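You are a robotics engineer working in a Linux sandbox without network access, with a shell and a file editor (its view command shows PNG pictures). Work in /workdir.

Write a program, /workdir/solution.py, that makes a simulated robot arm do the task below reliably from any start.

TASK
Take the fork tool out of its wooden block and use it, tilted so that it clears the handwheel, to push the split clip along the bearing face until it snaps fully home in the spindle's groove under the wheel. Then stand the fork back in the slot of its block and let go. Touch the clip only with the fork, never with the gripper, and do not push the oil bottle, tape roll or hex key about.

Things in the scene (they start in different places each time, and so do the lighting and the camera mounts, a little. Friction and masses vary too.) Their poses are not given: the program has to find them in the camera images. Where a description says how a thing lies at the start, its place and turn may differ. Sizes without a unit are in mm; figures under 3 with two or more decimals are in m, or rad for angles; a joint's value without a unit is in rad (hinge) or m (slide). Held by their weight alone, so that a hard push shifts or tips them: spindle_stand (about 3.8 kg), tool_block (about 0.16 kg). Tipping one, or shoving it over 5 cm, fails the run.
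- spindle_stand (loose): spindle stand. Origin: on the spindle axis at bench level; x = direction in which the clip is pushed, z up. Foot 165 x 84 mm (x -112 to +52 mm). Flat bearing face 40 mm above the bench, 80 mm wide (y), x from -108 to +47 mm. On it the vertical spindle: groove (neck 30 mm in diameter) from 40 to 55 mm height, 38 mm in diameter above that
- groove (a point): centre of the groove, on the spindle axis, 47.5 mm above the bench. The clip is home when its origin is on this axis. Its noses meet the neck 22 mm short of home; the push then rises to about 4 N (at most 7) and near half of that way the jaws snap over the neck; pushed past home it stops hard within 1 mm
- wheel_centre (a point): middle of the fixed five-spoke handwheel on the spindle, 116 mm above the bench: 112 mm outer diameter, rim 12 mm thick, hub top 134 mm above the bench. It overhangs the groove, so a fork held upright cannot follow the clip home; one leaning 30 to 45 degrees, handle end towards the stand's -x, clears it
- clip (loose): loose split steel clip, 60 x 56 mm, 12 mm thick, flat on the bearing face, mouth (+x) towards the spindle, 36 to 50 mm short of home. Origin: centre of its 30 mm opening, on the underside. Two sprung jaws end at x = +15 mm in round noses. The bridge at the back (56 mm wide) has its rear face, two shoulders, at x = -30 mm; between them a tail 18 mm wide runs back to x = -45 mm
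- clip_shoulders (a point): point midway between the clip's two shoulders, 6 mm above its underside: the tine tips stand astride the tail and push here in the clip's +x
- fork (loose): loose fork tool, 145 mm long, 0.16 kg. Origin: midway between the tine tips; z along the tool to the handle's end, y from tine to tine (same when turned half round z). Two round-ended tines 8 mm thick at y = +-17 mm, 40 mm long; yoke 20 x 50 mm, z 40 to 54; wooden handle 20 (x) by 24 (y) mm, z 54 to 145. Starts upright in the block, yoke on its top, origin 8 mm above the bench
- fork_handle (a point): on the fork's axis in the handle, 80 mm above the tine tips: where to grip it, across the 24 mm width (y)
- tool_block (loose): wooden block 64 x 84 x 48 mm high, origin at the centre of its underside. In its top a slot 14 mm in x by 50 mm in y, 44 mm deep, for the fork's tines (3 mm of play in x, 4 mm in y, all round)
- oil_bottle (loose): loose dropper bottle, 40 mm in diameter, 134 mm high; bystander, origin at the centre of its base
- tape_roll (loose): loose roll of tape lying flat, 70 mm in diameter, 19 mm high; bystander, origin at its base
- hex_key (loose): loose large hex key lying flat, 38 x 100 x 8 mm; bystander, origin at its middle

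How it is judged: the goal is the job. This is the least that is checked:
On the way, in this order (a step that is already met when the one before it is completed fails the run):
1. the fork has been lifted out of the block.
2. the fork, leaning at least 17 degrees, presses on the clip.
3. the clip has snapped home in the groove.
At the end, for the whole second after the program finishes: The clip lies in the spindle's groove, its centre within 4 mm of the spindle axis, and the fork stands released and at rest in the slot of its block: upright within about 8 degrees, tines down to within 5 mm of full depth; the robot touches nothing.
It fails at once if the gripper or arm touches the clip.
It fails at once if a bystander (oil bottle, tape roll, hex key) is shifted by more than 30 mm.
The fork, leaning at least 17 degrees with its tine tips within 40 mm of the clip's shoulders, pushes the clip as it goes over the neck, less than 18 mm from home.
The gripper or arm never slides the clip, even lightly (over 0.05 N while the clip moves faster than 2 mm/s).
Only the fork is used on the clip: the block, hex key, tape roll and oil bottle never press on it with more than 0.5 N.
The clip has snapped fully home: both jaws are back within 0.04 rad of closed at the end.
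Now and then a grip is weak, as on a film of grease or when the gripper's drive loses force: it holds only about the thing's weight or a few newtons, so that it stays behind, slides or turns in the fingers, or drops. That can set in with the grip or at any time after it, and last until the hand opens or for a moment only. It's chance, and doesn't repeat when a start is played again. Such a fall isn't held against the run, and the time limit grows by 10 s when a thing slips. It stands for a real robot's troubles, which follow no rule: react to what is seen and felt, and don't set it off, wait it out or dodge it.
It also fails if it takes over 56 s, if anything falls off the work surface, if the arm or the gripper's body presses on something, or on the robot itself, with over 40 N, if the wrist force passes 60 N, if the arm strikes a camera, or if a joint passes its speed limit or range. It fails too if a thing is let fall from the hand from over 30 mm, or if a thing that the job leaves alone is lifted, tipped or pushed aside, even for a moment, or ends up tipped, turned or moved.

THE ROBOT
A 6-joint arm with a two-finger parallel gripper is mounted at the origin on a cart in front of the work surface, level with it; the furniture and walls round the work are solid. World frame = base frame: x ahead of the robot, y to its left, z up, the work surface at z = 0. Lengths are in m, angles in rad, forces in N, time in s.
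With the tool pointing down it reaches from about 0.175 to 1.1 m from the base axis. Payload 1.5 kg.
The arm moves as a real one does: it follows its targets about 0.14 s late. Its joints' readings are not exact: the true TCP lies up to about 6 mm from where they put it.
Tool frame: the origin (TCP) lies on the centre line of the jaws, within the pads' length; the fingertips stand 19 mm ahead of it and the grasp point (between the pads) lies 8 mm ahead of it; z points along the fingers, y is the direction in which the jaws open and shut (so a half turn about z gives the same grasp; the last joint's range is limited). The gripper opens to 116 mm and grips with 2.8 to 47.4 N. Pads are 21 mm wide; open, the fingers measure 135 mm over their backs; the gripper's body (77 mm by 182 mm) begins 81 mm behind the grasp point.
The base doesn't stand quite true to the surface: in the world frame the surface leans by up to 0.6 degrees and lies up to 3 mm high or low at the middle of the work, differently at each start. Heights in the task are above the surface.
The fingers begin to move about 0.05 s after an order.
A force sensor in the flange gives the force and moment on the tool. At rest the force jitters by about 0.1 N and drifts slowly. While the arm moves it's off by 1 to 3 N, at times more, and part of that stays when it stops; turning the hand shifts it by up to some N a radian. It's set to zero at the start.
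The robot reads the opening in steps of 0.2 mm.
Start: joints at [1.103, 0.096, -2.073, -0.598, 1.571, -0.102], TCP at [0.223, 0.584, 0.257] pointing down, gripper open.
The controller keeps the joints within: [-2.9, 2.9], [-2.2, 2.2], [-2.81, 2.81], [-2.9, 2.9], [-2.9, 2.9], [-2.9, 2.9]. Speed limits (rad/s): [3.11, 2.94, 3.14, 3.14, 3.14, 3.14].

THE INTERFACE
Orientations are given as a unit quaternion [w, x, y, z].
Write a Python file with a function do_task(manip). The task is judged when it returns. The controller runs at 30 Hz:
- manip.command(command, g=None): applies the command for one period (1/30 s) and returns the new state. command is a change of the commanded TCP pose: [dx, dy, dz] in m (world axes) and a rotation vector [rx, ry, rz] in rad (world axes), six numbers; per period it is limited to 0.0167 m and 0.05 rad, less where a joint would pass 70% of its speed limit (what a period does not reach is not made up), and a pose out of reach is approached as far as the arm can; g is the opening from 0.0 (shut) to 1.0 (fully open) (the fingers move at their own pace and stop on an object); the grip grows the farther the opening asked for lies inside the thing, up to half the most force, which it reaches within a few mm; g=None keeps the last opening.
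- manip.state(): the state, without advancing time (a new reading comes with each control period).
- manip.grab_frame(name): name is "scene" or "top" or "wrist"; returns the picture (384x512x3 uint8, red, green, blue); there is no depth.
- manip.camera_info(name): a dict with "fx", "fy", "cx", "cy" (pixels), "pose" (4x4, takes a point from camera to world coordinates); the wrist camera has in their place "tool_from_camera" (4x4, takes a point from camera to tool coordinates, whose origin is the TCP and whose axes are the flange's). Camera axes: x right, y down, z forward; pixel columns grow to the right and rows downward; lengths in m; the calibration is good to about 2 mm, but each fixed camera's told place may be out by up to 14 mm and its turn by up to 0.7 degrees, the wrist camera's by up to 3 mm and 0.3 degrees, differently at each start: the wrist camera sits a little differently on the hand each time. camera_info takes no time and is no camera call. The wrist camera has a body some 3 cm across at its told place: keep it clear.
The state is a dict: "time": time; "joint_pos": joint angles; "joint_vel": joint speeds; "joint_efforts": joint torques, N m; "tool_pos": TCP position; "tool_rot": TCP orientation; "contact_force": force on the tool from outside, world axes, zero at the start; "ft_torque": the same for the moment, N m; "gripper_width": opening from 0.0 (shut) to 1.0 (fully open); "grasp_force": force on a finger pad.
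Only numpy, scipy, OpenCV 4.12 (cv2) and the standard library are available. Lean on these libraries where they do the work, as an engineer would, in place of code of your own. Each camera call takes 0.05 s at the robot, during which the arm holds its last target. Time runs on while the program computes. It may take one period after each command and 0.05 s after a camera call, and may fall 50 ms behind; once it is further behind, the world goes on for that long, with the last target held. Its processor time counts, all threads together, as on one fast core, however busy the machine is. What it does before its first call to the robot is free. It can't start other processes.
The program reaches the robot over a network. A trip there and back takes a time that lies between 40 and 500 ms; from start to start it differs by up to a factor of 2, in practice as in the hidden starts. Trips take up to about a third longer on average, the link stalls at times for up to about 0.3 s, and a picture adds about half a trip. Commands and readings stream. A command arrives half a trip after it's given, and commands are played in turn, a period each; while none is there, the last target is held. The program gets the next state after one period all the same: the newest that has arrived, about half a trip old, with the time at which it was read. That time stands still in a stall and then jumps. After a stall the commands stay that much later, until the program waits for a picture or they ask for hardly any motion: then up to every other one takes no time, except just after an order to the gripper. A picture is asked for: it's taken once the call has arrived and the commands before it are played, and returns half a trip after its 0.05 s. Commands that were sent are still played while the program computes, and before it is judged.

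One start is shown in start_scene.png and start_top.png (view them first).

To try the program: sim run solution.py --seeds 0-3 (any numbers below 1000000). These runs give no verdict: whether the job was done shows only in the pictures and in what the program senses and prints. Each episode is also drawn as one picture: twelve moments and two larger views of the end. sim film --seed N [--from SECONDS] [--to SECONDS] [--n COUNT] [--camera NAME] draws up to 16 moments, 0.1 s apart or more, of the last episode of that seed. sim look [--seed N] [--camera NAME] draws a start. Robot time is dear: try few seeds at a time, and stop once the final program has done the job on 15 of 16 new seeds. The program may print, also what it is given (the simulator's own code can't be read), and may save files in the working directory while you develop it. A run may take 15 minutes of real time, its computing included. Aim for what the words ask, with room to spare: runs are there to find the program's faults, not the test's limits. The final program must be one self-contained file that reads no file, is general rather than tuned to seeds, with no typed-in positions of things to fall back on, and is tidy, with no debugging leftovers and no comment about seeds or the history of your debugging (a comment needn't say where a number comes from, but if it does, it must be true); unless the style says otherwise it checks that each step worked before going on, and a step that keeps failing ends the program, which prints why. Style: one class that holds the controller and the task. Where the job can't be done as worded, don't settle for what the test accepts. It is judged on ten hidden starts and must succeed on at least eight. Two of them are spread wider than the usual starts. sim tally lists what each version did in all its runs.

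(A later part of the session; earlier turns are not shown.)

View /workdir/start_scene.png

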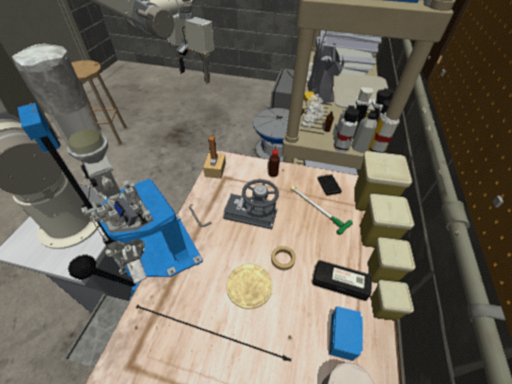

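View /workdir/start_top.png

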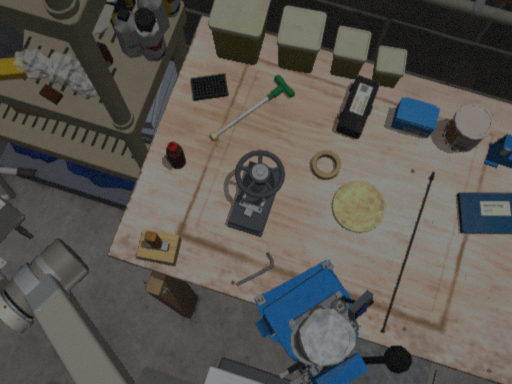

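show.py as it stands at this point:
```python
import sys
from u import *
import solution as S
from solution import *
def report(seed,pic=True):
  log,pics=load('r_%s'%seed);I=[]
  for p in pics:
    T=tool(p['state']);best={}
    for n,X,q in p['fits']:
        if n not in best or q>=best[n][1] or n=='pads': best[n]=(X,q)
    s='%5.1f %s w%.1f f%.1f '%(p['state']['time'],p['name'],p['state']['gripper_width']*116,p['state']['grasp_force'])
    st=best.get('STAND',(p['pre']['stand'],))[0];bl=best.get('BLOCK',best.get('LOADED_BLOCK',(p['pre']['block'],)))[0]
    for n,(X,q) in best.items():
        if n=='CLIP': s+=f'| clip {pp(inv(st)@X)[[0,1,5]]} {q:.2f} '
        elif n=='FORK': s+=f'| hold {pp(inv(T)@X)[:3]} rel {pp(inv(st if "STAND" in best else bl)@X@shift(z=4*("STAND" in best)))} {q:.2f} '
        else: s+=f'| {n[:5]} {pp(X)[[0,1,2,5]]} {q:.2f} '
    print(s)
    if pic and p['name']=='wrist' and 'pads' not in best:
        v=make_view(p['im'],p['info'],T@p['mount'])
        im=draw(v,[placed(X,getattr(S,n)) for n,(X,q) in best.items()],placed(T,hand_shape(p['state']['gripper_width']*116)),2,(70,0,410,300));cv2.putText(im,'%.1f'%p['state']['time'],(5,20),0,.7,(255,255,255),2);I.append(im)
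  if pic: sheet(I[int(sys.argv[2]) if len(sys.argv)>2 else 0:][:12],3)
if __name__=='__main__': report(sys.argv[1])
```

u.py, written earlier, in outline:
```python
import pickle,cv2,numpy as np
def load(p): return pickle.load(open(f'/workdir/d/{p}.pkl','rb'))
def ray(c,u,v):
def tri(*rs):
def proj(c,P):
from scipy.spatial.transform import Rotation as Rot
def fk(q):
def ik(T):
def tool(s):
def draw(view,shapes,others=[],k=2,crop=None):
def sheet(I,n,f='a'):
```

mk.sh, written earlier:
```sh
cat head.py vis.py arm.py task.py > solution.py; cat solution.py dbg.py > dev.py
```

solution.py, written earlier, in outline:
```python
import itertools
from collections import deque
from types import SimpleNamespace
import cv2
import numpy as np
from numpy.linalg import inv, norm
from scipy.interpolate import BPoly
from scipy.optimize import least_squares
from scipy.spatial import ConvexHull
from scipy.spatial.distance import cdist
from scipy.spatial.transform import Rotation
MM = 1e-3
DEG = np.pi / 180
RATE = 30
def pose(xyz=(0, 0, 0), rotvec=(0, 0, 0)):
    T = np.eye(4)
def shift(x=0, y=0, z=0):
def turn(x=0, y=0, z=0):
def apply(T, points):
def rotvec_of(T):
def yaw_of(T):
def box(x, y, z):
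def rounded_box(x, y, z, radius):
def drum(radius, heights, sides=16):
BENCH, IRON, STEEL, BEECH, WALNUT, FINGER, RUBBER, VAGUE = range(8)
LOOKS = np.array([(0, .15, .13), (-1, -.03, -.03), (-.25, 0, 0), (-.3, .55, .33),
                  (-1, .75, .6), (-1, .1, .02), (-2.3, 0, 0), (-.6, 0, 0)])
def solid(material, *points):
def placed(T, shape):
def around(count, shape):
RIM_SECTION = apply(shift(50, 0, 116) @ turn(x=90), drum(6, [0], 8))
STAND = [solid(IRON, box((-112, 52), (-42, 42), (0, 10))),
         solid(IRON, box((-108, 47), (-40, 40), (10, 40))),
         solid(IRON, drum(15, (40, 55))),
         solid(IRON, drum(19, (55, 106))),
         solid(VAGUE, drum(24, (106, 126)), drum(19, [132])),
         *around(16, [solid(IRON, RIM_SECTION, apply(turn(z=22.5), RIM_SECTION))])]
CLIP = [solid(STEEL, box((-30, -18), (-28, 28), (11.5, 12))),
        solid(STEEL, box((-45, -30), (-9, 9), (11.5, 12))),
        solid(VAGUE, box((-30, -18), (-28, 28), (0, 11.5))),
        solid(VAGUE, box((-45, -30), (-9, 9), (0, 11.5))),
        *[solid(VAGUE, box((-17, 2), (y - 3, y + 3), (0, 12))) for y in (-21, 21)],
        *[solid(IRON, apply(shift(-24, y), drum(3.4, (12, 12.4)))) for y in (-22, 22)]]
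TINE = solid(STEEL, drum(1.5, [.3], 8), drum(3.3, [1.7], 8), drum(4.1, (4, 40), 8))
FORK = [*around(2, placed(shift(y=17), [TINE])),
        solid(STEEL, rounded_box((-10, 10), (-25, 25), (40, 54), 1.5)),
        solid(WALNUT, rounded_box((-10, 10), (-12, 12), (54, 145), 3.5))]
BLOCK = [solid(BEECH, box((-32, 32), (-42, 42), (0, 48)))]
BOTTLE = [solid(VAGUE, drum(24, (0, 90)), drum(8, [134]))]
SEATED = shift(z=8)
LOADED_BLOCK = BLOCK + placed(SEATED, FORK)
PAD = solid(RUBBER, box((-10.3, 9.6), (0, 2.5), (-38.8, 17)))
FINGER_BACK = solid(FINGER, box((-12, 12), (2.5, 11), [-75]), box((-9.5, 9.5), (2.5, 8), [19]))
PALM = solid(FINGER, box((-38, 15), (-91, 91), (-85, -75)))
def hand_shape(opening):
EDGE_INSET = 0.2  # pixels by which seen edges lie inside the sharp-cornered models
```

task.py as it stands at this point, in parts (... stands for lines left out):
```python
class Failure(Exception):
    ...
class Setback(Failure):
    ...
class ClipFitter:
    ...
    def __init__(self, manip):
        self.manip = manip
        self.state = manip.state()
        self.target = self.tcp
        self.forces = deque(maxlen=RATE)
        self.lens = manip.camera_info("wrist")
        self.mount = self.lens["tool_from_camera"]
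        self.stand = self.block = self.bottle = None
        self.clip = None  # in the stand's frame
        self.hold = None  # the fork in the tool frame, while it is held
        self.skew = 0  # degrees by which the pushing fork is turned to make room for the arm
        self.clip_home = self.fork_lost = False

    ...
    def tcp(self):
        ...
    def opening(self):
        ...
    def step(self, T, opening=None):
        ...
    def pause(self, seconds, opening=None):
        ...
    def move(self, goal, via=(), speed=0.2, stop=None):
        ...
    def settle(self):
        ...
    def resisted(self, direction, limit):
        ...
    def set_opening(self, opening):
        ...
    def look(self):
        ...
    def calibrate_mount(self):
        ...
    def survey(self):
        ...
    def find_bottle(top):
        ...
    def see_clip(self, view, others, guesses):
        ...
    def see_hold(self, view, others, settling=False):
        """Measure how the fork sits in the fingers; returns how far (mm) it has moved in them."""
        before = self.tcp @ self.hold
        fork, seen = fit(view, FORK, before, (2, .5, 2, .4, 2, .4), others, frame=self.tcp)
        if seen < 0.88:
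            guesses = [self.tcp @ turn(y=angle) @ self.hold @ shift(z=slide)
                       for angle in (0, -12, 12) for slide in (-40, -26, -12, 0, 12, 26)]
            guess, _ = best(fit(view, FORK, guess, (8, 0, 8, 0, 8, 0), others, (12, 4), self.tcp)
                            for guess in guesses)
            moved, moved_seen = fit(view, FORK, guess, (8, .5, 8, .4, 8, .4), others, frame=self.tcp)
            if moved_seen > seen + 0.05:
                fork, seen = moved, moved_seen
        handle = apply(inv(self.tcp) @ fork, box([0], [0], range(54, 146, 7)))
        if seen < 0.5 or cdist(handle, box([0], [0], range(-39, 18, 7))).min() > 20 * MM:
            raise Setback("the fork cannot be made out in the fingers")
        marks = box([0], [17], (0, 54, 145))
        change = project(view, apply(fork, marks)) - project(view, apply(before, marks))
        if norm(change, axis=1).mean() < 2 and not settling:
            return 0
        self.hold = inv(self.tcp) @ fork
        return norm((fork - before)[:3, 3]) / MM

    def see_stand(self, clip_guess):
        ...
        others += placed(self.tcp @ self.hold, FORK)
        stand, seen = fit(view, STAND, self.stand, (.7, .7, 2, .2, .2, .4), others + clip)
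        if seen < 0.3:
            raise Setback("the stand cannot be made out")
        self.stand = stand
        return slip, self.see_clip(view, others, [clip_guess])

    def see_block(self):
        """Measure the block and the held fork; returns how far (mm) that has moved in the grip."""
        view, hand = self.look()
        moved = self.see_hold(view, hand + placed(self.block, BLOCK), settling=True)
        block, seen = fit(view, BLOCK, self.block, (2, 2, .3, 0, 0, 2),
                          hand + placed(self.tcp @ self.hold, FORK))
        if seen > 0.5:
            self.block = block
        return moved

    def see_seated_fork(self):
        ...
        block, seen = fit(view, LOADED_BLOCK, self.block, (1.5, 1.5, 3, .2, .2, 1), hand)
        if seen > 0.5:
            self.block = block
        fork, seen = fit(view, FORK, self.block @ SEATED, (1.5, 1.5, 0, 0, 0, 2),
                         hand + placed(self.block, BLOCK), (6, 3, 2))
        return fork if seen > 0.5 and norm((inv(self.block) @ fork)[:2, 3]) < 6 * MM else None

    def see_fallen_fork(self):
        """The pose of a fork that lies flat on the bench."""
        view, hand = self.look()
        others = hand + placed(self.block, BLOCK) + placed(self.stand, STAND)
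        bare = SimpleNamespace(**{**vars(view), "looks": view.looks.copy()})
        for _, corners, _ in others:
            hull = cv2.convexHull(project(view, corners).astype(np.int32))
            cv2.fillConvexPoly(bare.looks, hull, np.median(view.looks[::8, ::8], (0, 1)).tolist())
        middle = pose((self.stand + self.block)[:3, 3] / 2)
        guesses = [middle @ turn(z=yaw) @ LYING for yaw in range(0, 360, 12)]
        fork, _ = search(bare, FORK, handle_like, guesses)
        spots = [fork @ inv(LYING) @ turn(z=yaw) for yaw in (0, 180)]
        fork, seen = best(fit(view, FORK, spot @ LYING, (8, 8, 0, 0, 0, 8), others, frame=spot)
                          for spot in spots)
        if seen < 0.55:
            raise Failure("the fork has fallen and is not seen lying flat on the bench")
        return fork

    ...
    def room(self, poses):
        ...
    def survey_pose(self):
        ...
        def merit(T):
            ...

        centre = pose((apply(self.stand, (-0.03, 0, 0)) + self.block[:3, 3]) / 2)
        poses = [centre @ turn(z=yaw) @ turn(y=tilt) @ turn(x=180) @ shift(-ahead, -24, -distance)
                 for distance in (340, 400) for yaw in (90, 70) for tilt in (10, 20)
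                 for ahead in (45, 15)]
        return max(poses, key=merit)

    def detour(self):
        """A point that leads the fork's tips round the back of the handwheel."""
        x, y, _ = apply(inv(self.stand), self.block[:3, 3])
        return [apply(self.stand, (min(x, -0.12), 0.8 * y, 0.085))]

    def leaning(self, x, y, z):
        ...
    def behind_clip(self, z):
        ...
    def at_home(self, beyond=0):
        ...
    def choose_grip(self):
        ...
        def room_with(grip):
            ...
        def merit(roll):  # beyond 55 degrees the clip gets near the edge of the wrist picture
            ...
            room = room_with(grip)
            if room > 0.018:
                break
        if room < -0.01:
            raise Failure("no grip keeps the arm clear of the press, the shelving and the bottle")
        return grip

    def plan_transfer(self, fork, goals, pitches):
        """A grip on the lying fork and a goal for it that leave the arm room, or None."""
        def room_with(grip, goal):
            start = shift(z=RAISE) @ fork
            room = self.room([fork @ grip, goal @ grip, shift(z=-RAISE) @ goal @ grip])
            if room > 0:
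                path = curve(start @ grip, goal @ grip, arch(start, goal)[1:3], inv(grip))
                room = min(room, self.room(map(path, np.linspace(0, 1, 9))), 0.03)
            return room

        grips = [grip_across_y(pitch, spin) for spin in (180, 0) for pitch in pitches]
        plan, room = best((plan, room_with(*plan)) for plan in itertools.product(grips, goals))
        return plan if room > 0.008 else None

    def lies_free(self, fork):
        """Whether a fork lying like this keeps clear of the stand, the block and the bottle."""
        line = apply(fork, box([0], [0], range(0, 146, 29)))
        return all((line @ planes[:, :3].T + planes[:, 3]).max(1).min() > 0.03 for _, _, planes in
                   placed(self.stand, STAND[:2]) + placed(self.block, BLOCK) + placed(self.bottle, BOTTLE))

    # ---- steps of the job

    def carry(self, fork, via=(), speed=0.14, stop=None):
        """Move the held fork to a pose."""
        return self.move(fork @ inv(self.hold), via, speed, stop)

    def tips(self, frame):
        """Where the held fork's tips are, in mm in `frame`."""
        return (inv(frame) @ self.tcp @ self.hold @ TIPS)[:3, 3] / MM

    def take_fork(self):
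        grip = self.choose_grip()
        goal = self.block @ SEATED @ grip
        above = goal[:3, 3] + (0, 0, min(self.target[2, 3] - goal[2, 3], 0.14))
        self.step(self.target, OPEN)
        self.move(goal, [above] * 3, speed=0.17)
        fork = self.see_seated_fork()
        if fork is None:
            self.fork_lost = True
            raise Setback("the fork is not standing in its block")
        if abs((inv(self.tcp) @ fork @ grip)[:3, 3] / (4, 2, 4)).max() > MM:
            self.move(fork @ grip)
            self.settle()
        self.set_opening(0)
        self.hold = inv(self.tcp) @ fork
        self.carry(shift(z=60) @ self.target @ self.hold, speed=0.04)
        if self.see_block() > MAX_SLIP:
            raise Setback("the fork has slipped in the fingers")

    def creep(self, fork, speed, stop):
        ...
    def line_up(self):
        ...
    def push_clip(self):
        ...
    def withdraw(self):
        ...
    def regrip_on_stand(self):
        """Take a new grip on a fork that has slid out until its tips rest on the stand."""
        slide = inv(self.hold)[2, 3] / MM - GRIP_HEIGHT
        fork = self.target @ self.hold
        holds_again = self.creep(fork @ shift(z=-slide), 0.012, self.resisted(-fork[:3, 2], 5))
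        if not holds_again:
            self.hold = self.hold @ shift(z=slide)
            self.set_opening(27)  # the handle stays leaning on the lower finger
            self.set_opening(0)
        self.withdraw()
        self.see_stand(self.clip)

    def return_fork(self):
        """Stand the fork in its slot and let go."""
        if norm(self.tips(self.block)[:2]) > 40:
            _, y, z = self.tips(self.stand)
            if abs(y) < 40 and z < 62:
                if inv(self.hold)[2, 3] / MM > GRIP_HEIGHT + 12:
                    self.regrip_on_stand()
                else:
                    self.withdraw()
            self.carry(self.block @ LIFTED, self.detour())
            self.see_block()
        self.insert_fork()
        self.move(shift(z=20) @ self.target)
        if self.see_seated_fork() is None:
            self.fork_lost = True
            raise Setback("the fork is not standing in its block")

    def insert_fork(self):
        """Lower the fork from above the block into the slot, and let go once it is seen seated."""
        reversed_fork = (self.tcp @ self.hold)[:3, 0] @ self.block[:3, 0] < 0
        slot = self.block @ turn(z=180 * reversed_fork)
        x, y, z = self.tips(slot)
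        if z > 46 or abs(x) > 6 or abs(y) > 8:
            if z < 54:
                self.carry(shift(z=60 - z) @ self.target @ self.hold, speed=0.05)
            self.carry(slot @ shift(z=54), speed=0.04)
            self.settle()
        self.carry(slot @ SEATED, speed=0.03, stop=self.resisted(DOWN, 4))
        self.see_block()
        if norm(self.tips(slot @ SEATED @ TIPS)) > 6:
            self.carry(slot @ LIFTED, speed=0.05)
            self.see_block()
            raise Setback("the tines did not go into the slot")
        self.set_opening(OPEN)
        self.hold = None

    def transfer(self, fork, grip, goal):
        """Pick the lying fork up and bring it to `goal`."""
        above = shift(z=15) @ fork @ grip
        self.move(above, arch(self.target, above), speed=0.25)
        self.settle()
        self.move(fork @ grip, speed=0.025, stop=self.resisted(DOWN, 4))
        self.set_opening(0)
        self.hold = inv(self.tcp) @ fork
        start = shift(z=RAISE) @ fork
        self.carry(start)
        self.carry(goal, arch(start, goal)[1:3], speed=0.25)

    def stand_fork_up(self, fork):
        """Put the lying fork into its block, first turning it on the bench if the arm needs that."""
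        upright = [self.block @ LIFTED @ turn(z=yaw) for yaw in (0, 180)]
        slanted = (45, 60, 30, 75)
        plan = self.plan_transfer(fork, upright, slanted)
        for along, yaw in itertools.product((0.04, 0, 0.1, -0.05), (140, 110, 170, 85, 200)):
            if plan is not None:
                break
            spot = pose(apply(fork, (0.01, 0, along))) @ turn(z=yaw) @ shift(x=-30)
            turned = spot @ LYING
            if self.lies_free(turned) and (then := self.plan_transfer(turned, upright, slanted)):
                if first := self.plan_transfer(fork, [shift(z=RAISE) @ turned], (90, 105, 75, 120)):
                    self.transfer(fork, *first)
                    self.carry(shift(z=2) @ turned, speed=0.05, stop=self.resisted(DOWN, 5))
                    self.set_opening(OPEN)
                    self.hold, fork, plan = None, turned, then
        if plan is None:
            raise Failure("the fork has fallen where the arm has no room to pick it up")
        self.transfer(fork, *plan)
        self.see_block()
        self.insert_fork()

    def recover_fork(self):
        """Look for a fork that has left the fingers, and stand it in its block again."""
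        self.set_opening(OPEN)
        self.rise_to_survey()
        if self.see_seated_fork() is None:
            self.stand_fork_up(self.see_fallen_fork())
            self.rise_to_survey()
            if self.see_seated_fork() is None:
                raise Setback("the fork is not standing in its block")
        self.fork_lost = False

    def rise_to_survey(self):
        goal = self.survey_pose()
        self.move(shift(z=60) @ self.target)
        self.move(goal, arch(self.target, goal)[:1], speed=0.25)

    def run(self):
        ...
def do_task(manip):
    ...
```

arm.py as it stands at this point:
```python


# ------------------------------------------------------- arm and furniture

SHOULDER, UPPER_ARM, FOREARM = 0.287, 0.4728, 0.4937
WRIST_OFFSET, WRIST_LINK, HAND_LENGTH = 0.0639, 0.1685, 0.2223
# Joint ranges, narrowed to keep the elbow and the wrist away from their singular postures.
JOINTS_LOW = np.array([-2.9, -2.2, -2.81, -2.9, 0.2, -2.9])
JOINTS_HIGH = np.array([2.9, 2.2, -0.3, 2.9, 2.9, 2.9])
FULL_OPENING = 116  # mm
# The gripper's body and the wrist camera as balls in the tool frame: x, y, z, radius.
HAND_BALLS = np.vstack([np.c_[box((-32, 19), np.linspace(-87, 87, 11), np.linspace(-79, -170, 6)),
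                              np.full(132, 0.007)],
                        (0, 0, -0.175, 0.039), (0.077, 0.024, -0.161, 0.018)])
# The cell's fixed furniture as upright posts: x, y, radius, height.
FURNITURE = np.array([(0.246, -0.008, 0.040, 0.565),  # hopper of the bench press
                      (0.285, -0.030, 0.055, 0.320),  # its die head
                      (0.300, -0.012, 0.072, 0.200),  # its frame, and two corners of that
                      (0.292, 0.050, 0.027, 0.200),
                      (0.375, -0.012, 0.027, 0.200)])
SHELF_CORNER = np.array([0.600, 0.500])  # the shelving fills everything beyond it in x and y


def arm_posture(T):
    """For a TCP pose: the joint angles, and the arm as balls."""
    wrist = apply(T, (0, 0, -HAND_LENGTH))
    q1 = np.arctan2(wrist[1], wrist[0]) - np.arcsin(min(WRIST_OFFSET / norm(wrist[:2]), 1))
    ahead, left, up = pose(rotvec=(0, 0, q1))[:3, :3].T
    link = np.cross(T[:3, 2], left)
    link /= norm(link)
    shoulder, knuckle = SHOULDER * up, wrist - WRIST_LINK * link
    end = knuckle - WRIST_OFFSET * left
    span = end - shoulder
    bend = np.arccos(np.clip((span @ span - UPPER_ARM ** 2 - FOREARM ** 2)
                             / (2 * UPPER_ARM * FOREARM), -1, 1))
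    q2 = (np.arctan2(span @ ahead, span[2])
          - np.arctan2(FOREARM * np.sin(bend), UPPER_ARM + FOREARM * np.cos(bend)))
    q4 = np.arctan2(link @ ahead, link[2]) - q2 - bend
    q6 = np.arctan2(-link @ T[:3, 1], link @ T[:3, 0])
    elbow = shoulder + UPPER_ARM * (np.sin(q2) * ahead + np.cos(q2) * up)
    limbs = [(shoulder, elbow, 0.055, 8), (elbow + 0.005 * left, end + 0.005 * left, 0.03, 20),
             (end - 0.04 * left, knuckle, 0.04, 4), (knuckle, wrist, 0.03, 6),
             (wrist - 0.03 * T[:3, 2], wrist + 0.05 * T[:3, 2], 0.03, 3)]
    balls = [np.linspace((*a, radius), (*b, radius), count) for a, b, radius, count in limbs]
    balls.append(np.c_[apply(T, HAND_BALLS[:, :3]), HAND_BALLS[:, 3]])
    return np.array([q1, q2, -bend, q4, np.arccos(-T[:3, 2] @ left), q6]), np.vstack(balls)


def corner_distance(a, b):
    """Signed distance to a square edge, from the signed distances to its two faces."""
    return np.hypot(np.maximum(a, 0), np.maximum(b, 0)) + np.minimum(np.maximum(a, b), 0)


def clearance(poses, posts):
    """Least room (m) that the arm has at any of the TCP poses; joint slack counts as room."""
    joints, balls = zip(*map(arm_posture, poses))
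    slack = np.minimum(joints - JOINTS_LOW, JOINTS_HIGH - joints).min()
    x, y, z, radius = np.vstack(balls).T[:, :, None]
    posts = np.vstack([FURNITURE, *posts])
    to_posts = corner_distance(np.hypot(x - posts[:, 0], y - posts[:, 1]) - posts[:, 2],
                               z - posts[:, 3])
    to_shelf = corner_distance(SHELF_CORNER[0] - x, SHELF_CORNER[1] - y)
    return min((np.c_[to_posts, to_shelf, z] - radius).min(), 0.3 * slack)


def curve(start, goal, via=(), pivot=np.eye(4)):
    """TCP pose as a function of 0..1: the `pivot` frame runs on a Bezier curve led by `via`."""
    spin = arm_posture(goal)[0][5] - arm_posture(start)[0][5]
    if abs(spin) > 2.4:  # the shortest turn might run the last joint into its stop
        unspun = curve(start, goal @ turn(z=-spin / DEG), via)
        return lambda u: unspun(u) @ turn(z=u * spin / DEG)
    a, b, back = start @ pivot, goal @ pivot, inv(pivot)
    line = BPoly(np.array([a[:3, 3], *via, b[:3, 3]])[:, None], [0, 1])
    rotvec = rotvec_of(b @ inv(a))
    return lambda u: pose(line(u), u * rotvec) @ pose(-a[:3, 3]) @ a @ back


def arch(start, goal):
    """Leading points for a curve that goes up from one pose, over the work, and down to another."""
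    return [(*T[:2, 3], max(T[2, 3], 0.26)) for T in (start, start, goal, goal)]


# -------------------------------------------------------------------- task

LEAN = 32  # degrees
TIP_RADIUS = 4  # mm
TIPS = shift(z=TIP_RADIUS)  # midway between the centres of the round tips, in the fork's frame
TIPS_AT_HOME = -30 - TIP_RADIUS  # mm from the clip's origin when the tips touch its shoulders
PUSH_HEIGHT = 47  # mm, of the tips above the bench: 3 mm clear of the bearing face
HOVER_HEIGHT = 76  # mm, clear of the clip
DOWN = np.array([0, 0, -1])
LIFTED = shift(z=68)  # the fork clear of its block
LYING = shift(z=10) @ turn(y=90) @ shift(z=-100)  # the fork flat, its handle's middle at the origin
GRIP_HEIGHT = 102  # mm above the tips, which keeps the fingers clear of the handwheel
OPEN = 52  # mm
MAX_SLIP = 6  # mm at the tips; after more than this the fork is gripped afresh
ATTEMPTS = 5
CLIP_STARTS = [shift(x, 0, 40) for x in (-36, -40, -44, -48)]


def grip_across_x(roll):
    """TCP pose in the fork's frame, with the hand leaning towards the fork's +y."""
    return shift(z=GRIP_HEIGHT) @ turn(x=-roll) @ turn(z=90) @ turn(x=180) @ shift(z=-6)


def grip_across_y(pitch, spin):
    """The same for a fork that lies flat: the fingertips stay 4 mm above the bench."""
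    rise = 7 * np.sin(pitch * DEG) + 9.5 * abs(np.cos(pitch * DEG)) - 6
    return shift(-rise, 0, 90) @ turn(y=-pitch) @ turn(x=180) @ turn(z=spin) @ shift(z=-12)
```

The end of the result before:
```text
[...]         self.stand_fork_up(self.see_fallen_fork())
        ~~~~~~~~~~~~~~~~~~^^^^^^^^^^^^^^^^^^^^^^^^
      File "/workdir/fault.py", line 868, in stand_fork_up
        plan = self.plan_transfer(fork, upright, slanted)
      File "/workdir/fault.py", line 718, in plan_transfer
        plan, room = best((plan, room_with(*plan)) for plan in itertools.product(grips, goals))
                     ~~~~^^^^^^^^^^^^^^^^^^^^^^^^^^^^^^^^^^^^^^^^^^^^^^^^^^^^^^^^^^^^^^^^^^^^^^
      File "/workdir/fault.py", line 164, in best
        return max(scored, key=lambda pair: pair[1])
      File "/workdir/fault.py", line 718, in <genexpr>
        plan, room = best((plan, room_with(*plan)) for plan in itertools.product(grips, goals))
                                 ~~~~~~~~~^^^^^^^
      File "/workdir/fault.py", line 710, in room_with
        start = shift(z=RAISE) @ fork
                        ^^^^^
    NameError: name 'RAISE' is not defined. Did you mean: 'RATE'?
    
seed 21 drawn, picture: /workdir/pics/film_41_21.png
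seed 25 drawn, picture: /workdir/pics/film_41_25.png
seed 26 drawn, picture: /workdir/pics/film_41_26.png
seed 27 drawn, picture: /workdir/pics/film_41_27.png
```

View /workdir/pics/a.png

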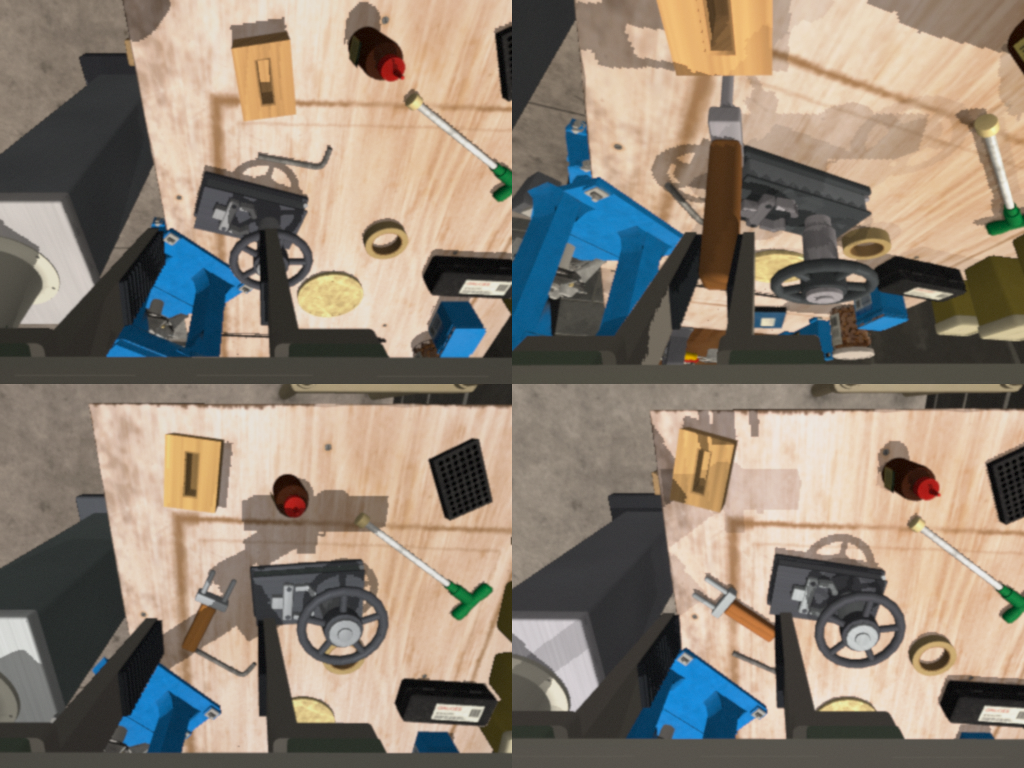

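```bash
cd /workdir; sed -i 's/^OPEN = 52/RAISE = 70  # mm by which a lying fork is lifted before it is moved\nOPEN = 52/' arm.py; sh mk.sh; python3 show.py 25; cat > c12.py <<'E'
from u import *
from solution import *
import time
for s in (25,26,27):
    p=load('r_%d'%s)[1][-1];o=ClipFitter.__new__(ClipFitter);vars(o).update(p['pre']);F,q=max(((X,q) for n,X,q in p['fits']),key=lambda x:x[1]);print(s,pp(F@inv(LYING)),q)
    for sp in (0,180): print([int(1e3*o.room([F@grip_across_y(pt,sp)])) for pt in range(30,151,15)])
E
python3 c12.py
```

View /workdir/pics/a.png

```text
  0.1 wrist w115.9 f0.0 | pads [-0.1 -0.  -0.1  0. ] 0.94 
  0.3 top w115.9 f0.0 | STAND [551.3 159.1  -0.   -6.6] 0.96 | LOADE [412.4 303.5  -0.   20. ] 0.89 
  3.7 wrist w115.9 f0.0 | STAND [568.7 162.    4.6  -7.5] 0.96 | LOADE [429.4 309.2   7.   19.1] 1.00 | clip [-48.1  -1.9   3.4] 0.80 
  6.0 wrist w52.0 f0.0 | LOADE [429.1 310.    5.2  19.1] 0.96 | hold [67.1 -0.6 85.7] rel [-0.  -0.2  8.   0.   0.  -0.5] 0.96 
  8.8 wrist w19.8 f23.7 | hold [67.4 -0.2 85. ] rel [ 0.5  0.4 67.3  0.3 -0.1 -0.4] 0.87 | BLOCK [427.9 309.6   5.3  18.9] 0.96 
 11.4 wrist w26.8 f25.2 | hold [53.4 -0.1 40. ] rel [  -4.2 -122.1  111.2   19.4  -32.1  -26.4] 0.23 
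 13.5 wrist w19.8 f23.6 | hold [ 88.4  -1.5 109.5] rel [ 1.9 -0.8 35.4  6.4  0.4 -0.4] 0.91 | BLOCK [424.3 309.4   5.3  19.3] 0.22 
 15.3 wrist w19.8 f23.6 | hold [ 88.6  -1.5 109.5] rel [ 3.2 -2.5  7.7  0.   0.1 -0.4] 0.90 | BLOCK [423.9 311.2   5.3  19.4] 0.28 
 17.0 wrist w52.0 f0.0 | LOADE [423.  310.2   6.5  19.2] 0.17 | hold [103.4  -4.6 122.6] rel [ 1.8 -1.2  6.8 -0.   0.1 -0.7] 0.10 
 19.9 wrist w52.0 f0.0 | LOADE [425.4 307.7   6.9  20.7] 0.17 | hold [112.3 -31.5 318.6] rel [ 1.6 -0.5  6.4 -0.   0.  -1.4] 0.20 
 20.3 wrist w52.0 f0.0 | hold [113.6 -67.5 317.6] rel [-34.2  11.4   9.5  16.5  89.7 -34.9] 1.00 
25 [476.3 255.6   4.9   0.    0.  -32.5] 1.0
[-54, -35, -11, 20, 31, 15, 25, 5, -18]
[-56, -36, -15, 13, 31, 15, 29, 14, -7]
26 [ 429.5  152.1    2.4    0.     0.  -116. ] 0.9895833333333334
[-87, -66, -62, -71, -41, 12, 6, -3, -10]
[-87, -66, -62, -71, -41, 12, 14, -3, -10]
27 [436.3 170.5   8.2   0.    0.  -37.7] 0.9387755102040817
[-24, -30, -37, -34, -30, -15, -5, 19, 20]
[-24, -30, -37, -34, -30, -15, -5, 19, 25]
```

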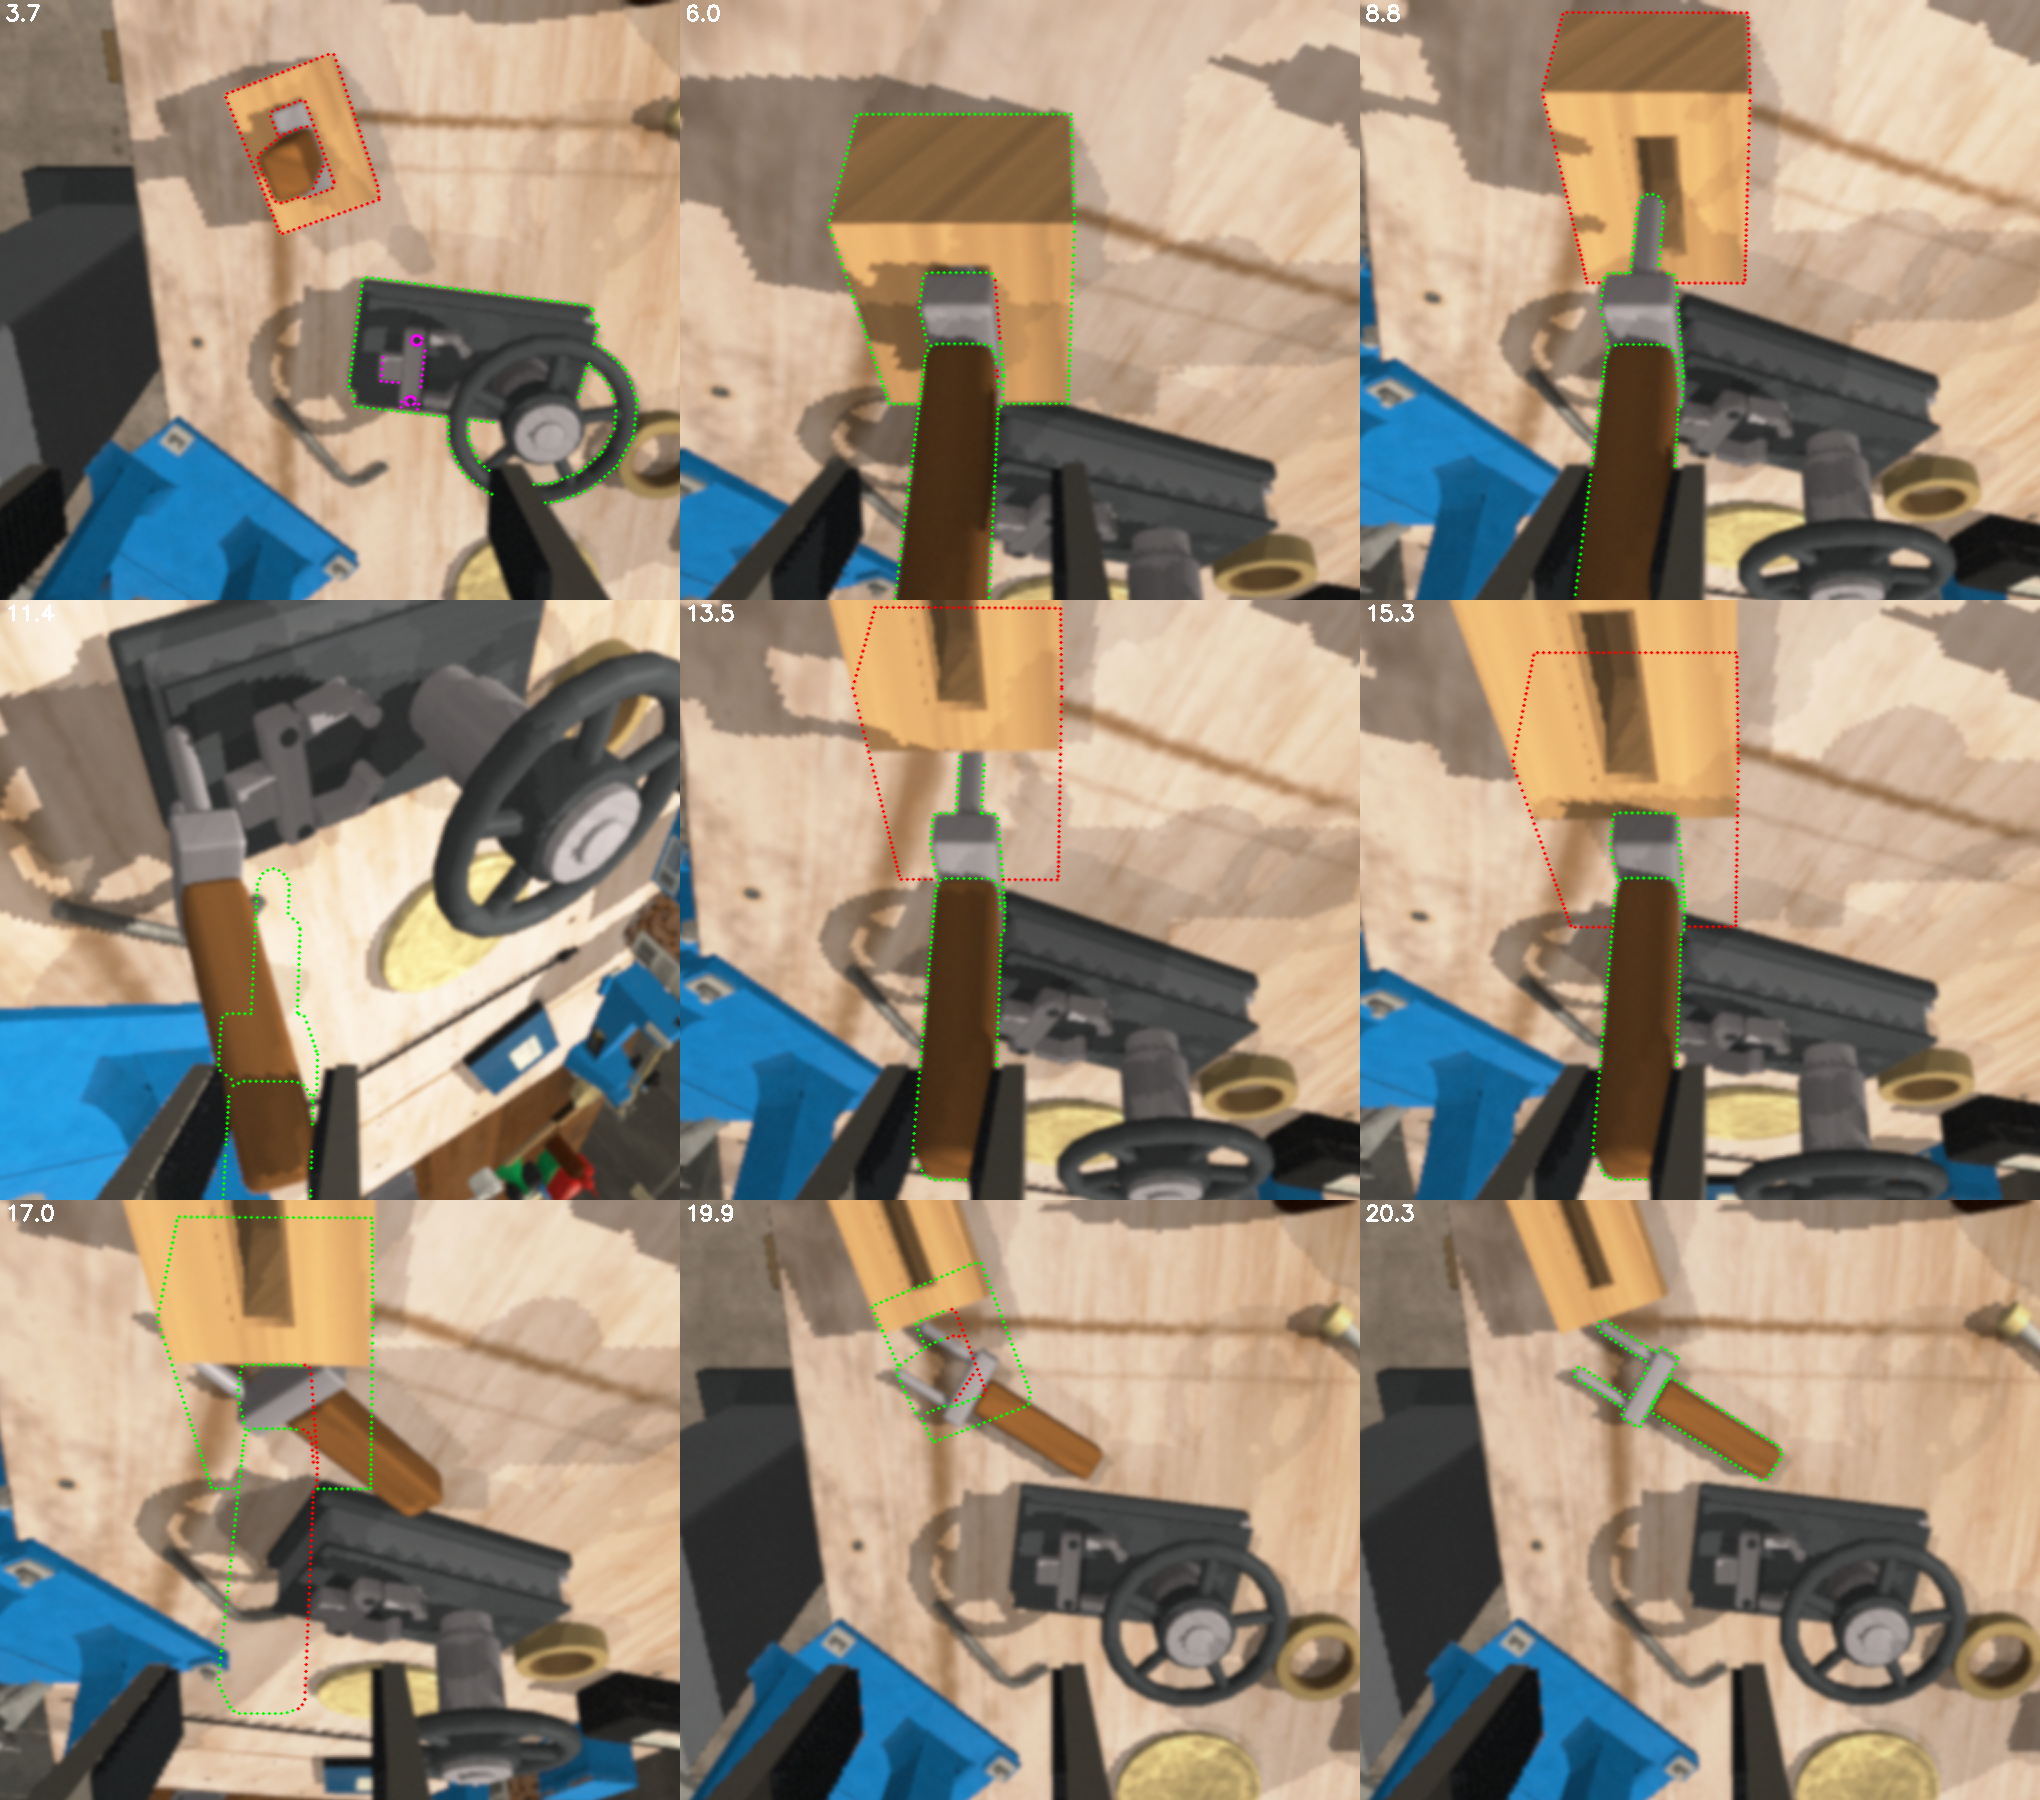

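```bash
cd /workdir; python3 - <<'E'
s=open('task.py').read()
a=s.index("    def see_block");b=s.index("    def see_fallen_fork")
s=s[:a]+'''    def locate_block(self, view, shape, spread, others):
        """Measure the block, also if it has been nudged; returns whether it was seen."""
        block, seen = fit(view, shape, self.block, spread, others)
        if seen < 0.5:
            nudges = itertools.product(range(-45, 46, 15), repeat=2)
            block, seen = best(fit(view, BLOCK, self.block @ shift(*nudge), (10, 10, 0, 0, 0, 10),
                                   others, (16, 8, 3)) for nudge in nudges)
        if seen >= 0.5:
            self.block = block
        return seen >= 0.5

    def see_block(self):
        """Measure the held fork and the block; returns the fork's slip (mm)."""
        view, others = self.look()
        slip = self.see_hold(view, others + placed(self.block, BLOCK), exact=True)
        others += placed(self.tcp @ self.hold, FORK)
        if not self.locate_block(view, BLOCK, (2, 2, .3, 0, 0, 2), others):
            raise Setback("the block cannot be made out")
        return slip

    def see_seated_fork(self):
        """Measure the block; returns the pose of the fork, or None if it is not seated there."""
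        view, others = self.look()
        if not self.locate_block(view, LOADED_BLOCK, (1.5, 1.5, 3, .2, .2, 1), others):
            raise Setback("the block cannot be made out")
        fork, seen = fit(view, FORK, self.block @ SEATED, (1.5, 1.5, 0, 0, 0, 2),
                         others + placed(self.block, BLOCK), (8, 4, 2))
        return fork if seen > 0.5 and norm((inv(self.block) @ fork)[:2, 3]) < 6 * MM else None

'''+s[b:]
s=s.replace("settling","exact")
s=s.replace('''        """Measure how the fork sits in the fingers; returns how far (mm) it has moved in them."""''','''        """Measure how the fork sits in the fingers; returns how far (mm) it has moved in them.

        Unless `exact`, a change of under two pixels is taken for noise.
        """''')
s=s.replace('''        if seen < 0.5 or cdist(handle, box([0], [0], range(-39, 18, 7))).min() > 20 * MM:
''','''        pads = box([0], [0], range(-39, 18, 7))
        self.hold_unsure = seen < 0.5 or cdist(handle, pads).min() > 20 * MM
        if self.hold_unsure:
''').replace("self.clip_home = self.fork_lost = False","self.clip_home = self.fork_lost = self.hold_unsure = False")
a=s.index("    def return_fork");b=s.index("        self.insert_fork()\n        self.move(shift(z=20)")
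s=s[:a]+'''    def check_hold(self):
        view, others = self.look()
        self.see_hold(view, others + placed(self.block, BLOCK) + placed(self.stand, STAND))

    def return_fork(self):
        """From wherever the held fork is, stand it in its slot and let go."""
        if self.hold_unsure:  # it may be caught on something
            if norm(self.tips(self.stand)[:2]) < 70:
                self.withdraw()
            self.move(shift(z=35) @ self.target, speed=0.06)
            self.check_hold()
        x, y, z = self.tips(self.stand)
        if x > -112 and abs(y) < 40 and z < 62:
            if self.slid_out() > 12:
                self.regrip_on_stand()
            else:
                self.withdraw()
        if norm(self.tips(self.block)[:2]) > 40:
            # Arrive high, so that a fork that slides down on the way still clears the block.
            self.carry(self.block @ shift(z=105), self.detour(0.105))
            self.check_hold()
        if self.tips(self.block)[2] > 80:
            self.carry(self.slot() @ LIFTED)
            self.see_block()
'''+s[b:]
s=s.replace('''        reversed_fork = (self.tcp @ self.hold)[:3, 0] @ self.block[:3, 0] < 0
        slot = self.block @ turn(z=180 * reversed_fork)
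''','''        slot = self.slot()
''').replace('''    def take_fork(''','''    def slid_out(self):
        """How much further up the handle (mm) the fingers are than where they gripped it."""
        return apply(inv(self.hold), (0, 0, GRIP_DEPTH * MM))[2] / MM - GRIP_HEIGHT

    def slot(self):
        """The block's frame, turned half round if the held fork is."""
        return self.block @ turn(z=180 * ((self.tcp @ self.hold)[:3, 0] @ self.block[:3, 0] < 0))

    def take_fork(''').replace("slide = inv(self.hold)[2, 3] / MM - GRIP_HEIGHT","slide = self.slid_out()")
s=s.replace("def detour(self)","def detour(self, height=0.085)").replace("0.8 * y, 0.085)","0.8 * y, height)")
a=s.index("    def plan_transfer");b=s.index("    # ---- steps of the job")
s=s[:a]+'''    def gap(self, points):
        """Least distance (m) of the points from the stand's base, the block and the bottle."""
        things = placed(self.stand, STAND[:2]) + placed(self.block, BLOCK) + placed(self.bottle, BOTTLE)
        return min((points @ planes[:, :3].T + planes[:, 3]).max(1).min() for _, _, planes in things)

    def grips_on(self, fork, pitches):
        """The grips on a lying fork for which both fingers and arm have room."""
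        fingertips = box((-10, 10), (-OPEN / 2 - 8, OPEN / 2 + 8), (0, 19))
        grips = [grip_across_y(pitch, spin) for spin in (180, 0) for pitch in pitches]
        return [grip for grip in grips
                if self.gap(apply(fork @ grip, fingertips)) > 0.003 and self.room([fork @ grip]) > 0.008]

    def plan_transfer(self, fork, grips, places):
        """A grip and a place to which the arm can take the lying fork with it, or None."""
        for grip, place in itertools.product(grips, places):
            start, goal = RAISED @ fork, RAISED @ place
            if self.room([place @ grip]) > 0.015:
                path = curve(start @ grip, goal @ grip, arch(start, goal)[1:3], inv(grip))
                if self.room(map(path, np.linspace(0, 1, 11))) > 0.008:
                    return grip, place
        return None

    def plan_standing_up(self, fork):
        """The transfers that get a lying fork into its block; it may need laying down anew first."""
        seats = [self.block @ SEATED @ turn(z=yaw) for yaw in (0, 180)]

        def into_block(lying):
            return self.plan_transfer(lying, self.grips_on(lying, (45, 60, 30, 75)), seats)

        if direct := into_block(fork):
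            return [direct]
        grips = self.grips_on(fork, (90, 105, 75, 120, 135))
        spots = sorted(itertools.product(np.arange(-0.12, 0.13, 0.03), repeat=2), key=norm)
        for spot, yaw in itertools.product(spots if grips else [], (140, 110, 170, 85, 195)):
            lying = pose(self.block[:3, 3] + (*spot, 0)) @ turn(z=yaw) @ LYING
            line = apply(lying, box([0], [0], range(0, 146, 29)))
            on_bench = ((line[:, :2] - BENCH_CORNER) * (1, -1)).min() > 0.01
            if on_bench and self.gap(line) > 0.03 and (second := into_block(lying)):
                if first := self.plan_transfer(fork, grips, [lying]):
                    return [first, second]
        raise Failure("the fork has fallen where the arm has no room to stand it up")

'''+s[b:]
a=s.index("    def transfer(");b=s.index("    def recover_fork")
s=s[:a]+'''    def transfer(self, fork, grip, place):
        """Pick the lying fork up and bring it over `place`."""
        above = shift(z=20) @ fork @ grip
        self.step(self.target, OPEN)
        self.move(above, arch(self.target, above), speed=0.25)
        self.settle()
        self.move(fork @ grip, speed=0.025, stop=self.resisted(DOWN, 4))
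        self.set_opening(0)
        self.hold = inv(self.tcp) @ fork
        self.carry(RAISED @ fork)
        self.carry(RAISED @ place, arch(fork, place)[1:3], speed=0.25)

    def stand_fork_up(self, fork):
        *turning, standing = self.plan_standing_up(fork)
        for grip, place in turning:
            self.transfer(fork, grip, place)
            self.carry(shift(z=15) @ place)
            self.settle()
            self.carry(place, speed=0.018, stop=self.resisted(DOWN, 4))
            self.set_opening(OPEN)
            self.hold, fork = None, place
        self.transfer(fork, *standing)
        self.see_block()
        self.insert_fork()

'''+s[b:]
s=s.replace('''        self.move(shift(z=60) @ self.target)
''','''        self.move(shift(z=60) @ self.target)
        self.step(self.target, FULL_OPENING)
''').replace('''        self.hold = inv(self.tcp) @ fork
        self.carry(''','''        self.hold, self.hold_unsure = inv(self.tcp) @ fork, False
        self.carry(''')
open('task.py','w').write(s)
s=open('arm.py').read()
s=s.replace("RAISE = 70  # mm by which a lying fork is lifted before it is moved","RAISED = shift(z=62)  # how far a lying fork is lifted before it is moved")
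s=s.replace("OPEN = 52","GRIP_DEPTH = 6  # mm from the TCP towards the fingertips\nOPEN = 52").replace("shift(z=-6)","shift(z=-GRIP_DEPTH)")
s=s.replace("SHELF_CORNER = ","BENCH_CORNER = np.array([0.315, 0.463])  # front left\nSHELF_CORNER = ")
open('arm.py','w').write(s)
E
sh mk.sh; cat > c12.py <<'E'
from u import *
from solution import *
import time
def go(o,F):
    t=time.process_time()
    try: r=[(pp(g)[3:],pp(p@inv(LYING))[[0,1,5]]) for g,p in o.plan_standing_up(F)]
    except Failure: r=None
    return r,round(time.process_time()-t,1)
for s in (25,26,27):
    p=load('r_%d'%s)[1][-1];o=ClipFitter.__new__(ClipFitter);vars(o).update(p['pre']);F,q=max(((X,q) for n,X,q in p['fits']),key=lambda x:x[1]);print(s,go(o,F))
rng=np.random.default_rng(0);R=[]
for s,(o.stand,o.block,o.bottle) in load('poses2').items():
    for _ in range(50):
        u=rng.uniform(0,1);c=o.block[:3,3]*(1-u)+u*apply(o.stand,[-.13,.05,0])+[*rng.normal(0,.03,2),0];F=pose(c)@turn(z=rng.uniform(-180,180))@LYING
        if o.gap(apply(F,box([0],[0],range(0,146,29))))>.02:break
    r,t=go(o,F);R.append((len(r or []),t))
print(R,np.mean([r[0]>0 for r in R]))
E
python3 c12.py
```

```text
25 ([(array([-180.,   75., -180.]), array([367.9, 249.6, 110. ])), (array([-180.,   60., -180.]), array([419. , 306.2, -15.9]))], 0.0)
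26 ([(array([-0., 75., -0.]), array([352.1, 389.4, 110. ])), (array([-180.,   45., -180.]), array([ 451.5,  387.7, -142.7]))], 0.0)
27 (None, 0.1)
[(0, 0.0), (0, 0.0), (0, 0.0), (2, 0.0), (0, 0.0), (2, 0.0), (0, 0.0), (0, 0.0), (2, 0.0), (2, 0.0), (1, 0.0), (1, 0.0), (0, 0.0), (1, 0.0), (1, 0.0), (2, 0.0), (1, 0.0), (0, 0.0), (2, 0.2), (0, 0.0), (1, 0.0), (0, 0.0), (1, 0.0), (2, 0.0), (1, 0.0), (2, 0.0), (0, 0.0), (0, 0.0), (0, 0.0), (0, 0.0), (2, 0.0), (2, 0.0), (2, 0.0), (2, 0.0), (0, 0.0), (2, 0.1), (0, 0.0), (0, 0.0), (1, 0.0), (1, 0.0), (2, 0.0), (2, 0.0), (0, 0.0), (0, 0.0), (0, 0.0), (2, 0.1), (0, 0.0), (0, 0.0), (0, 0.0), (0, 0.2), (2, 0.0), (2, 0.0), (1, 0.0), (1, 0.0), (1, 0.0), (0, 0.0), (1, 0.0), (0, 0.0), (1, 0.0), (2, 0.0), (1, 0.0), (2, 0.0), (2, 0.0), (0, 0.0), (2, 0.0)] 0.5846153846153846
/workdir/c12.py:16: UserWarning: Gimbal lock detected. Setting third angle to zero since it is not possible to uniquely determine all angles.
  r,t=go(o,F);R.append((len(r or []),t))
```

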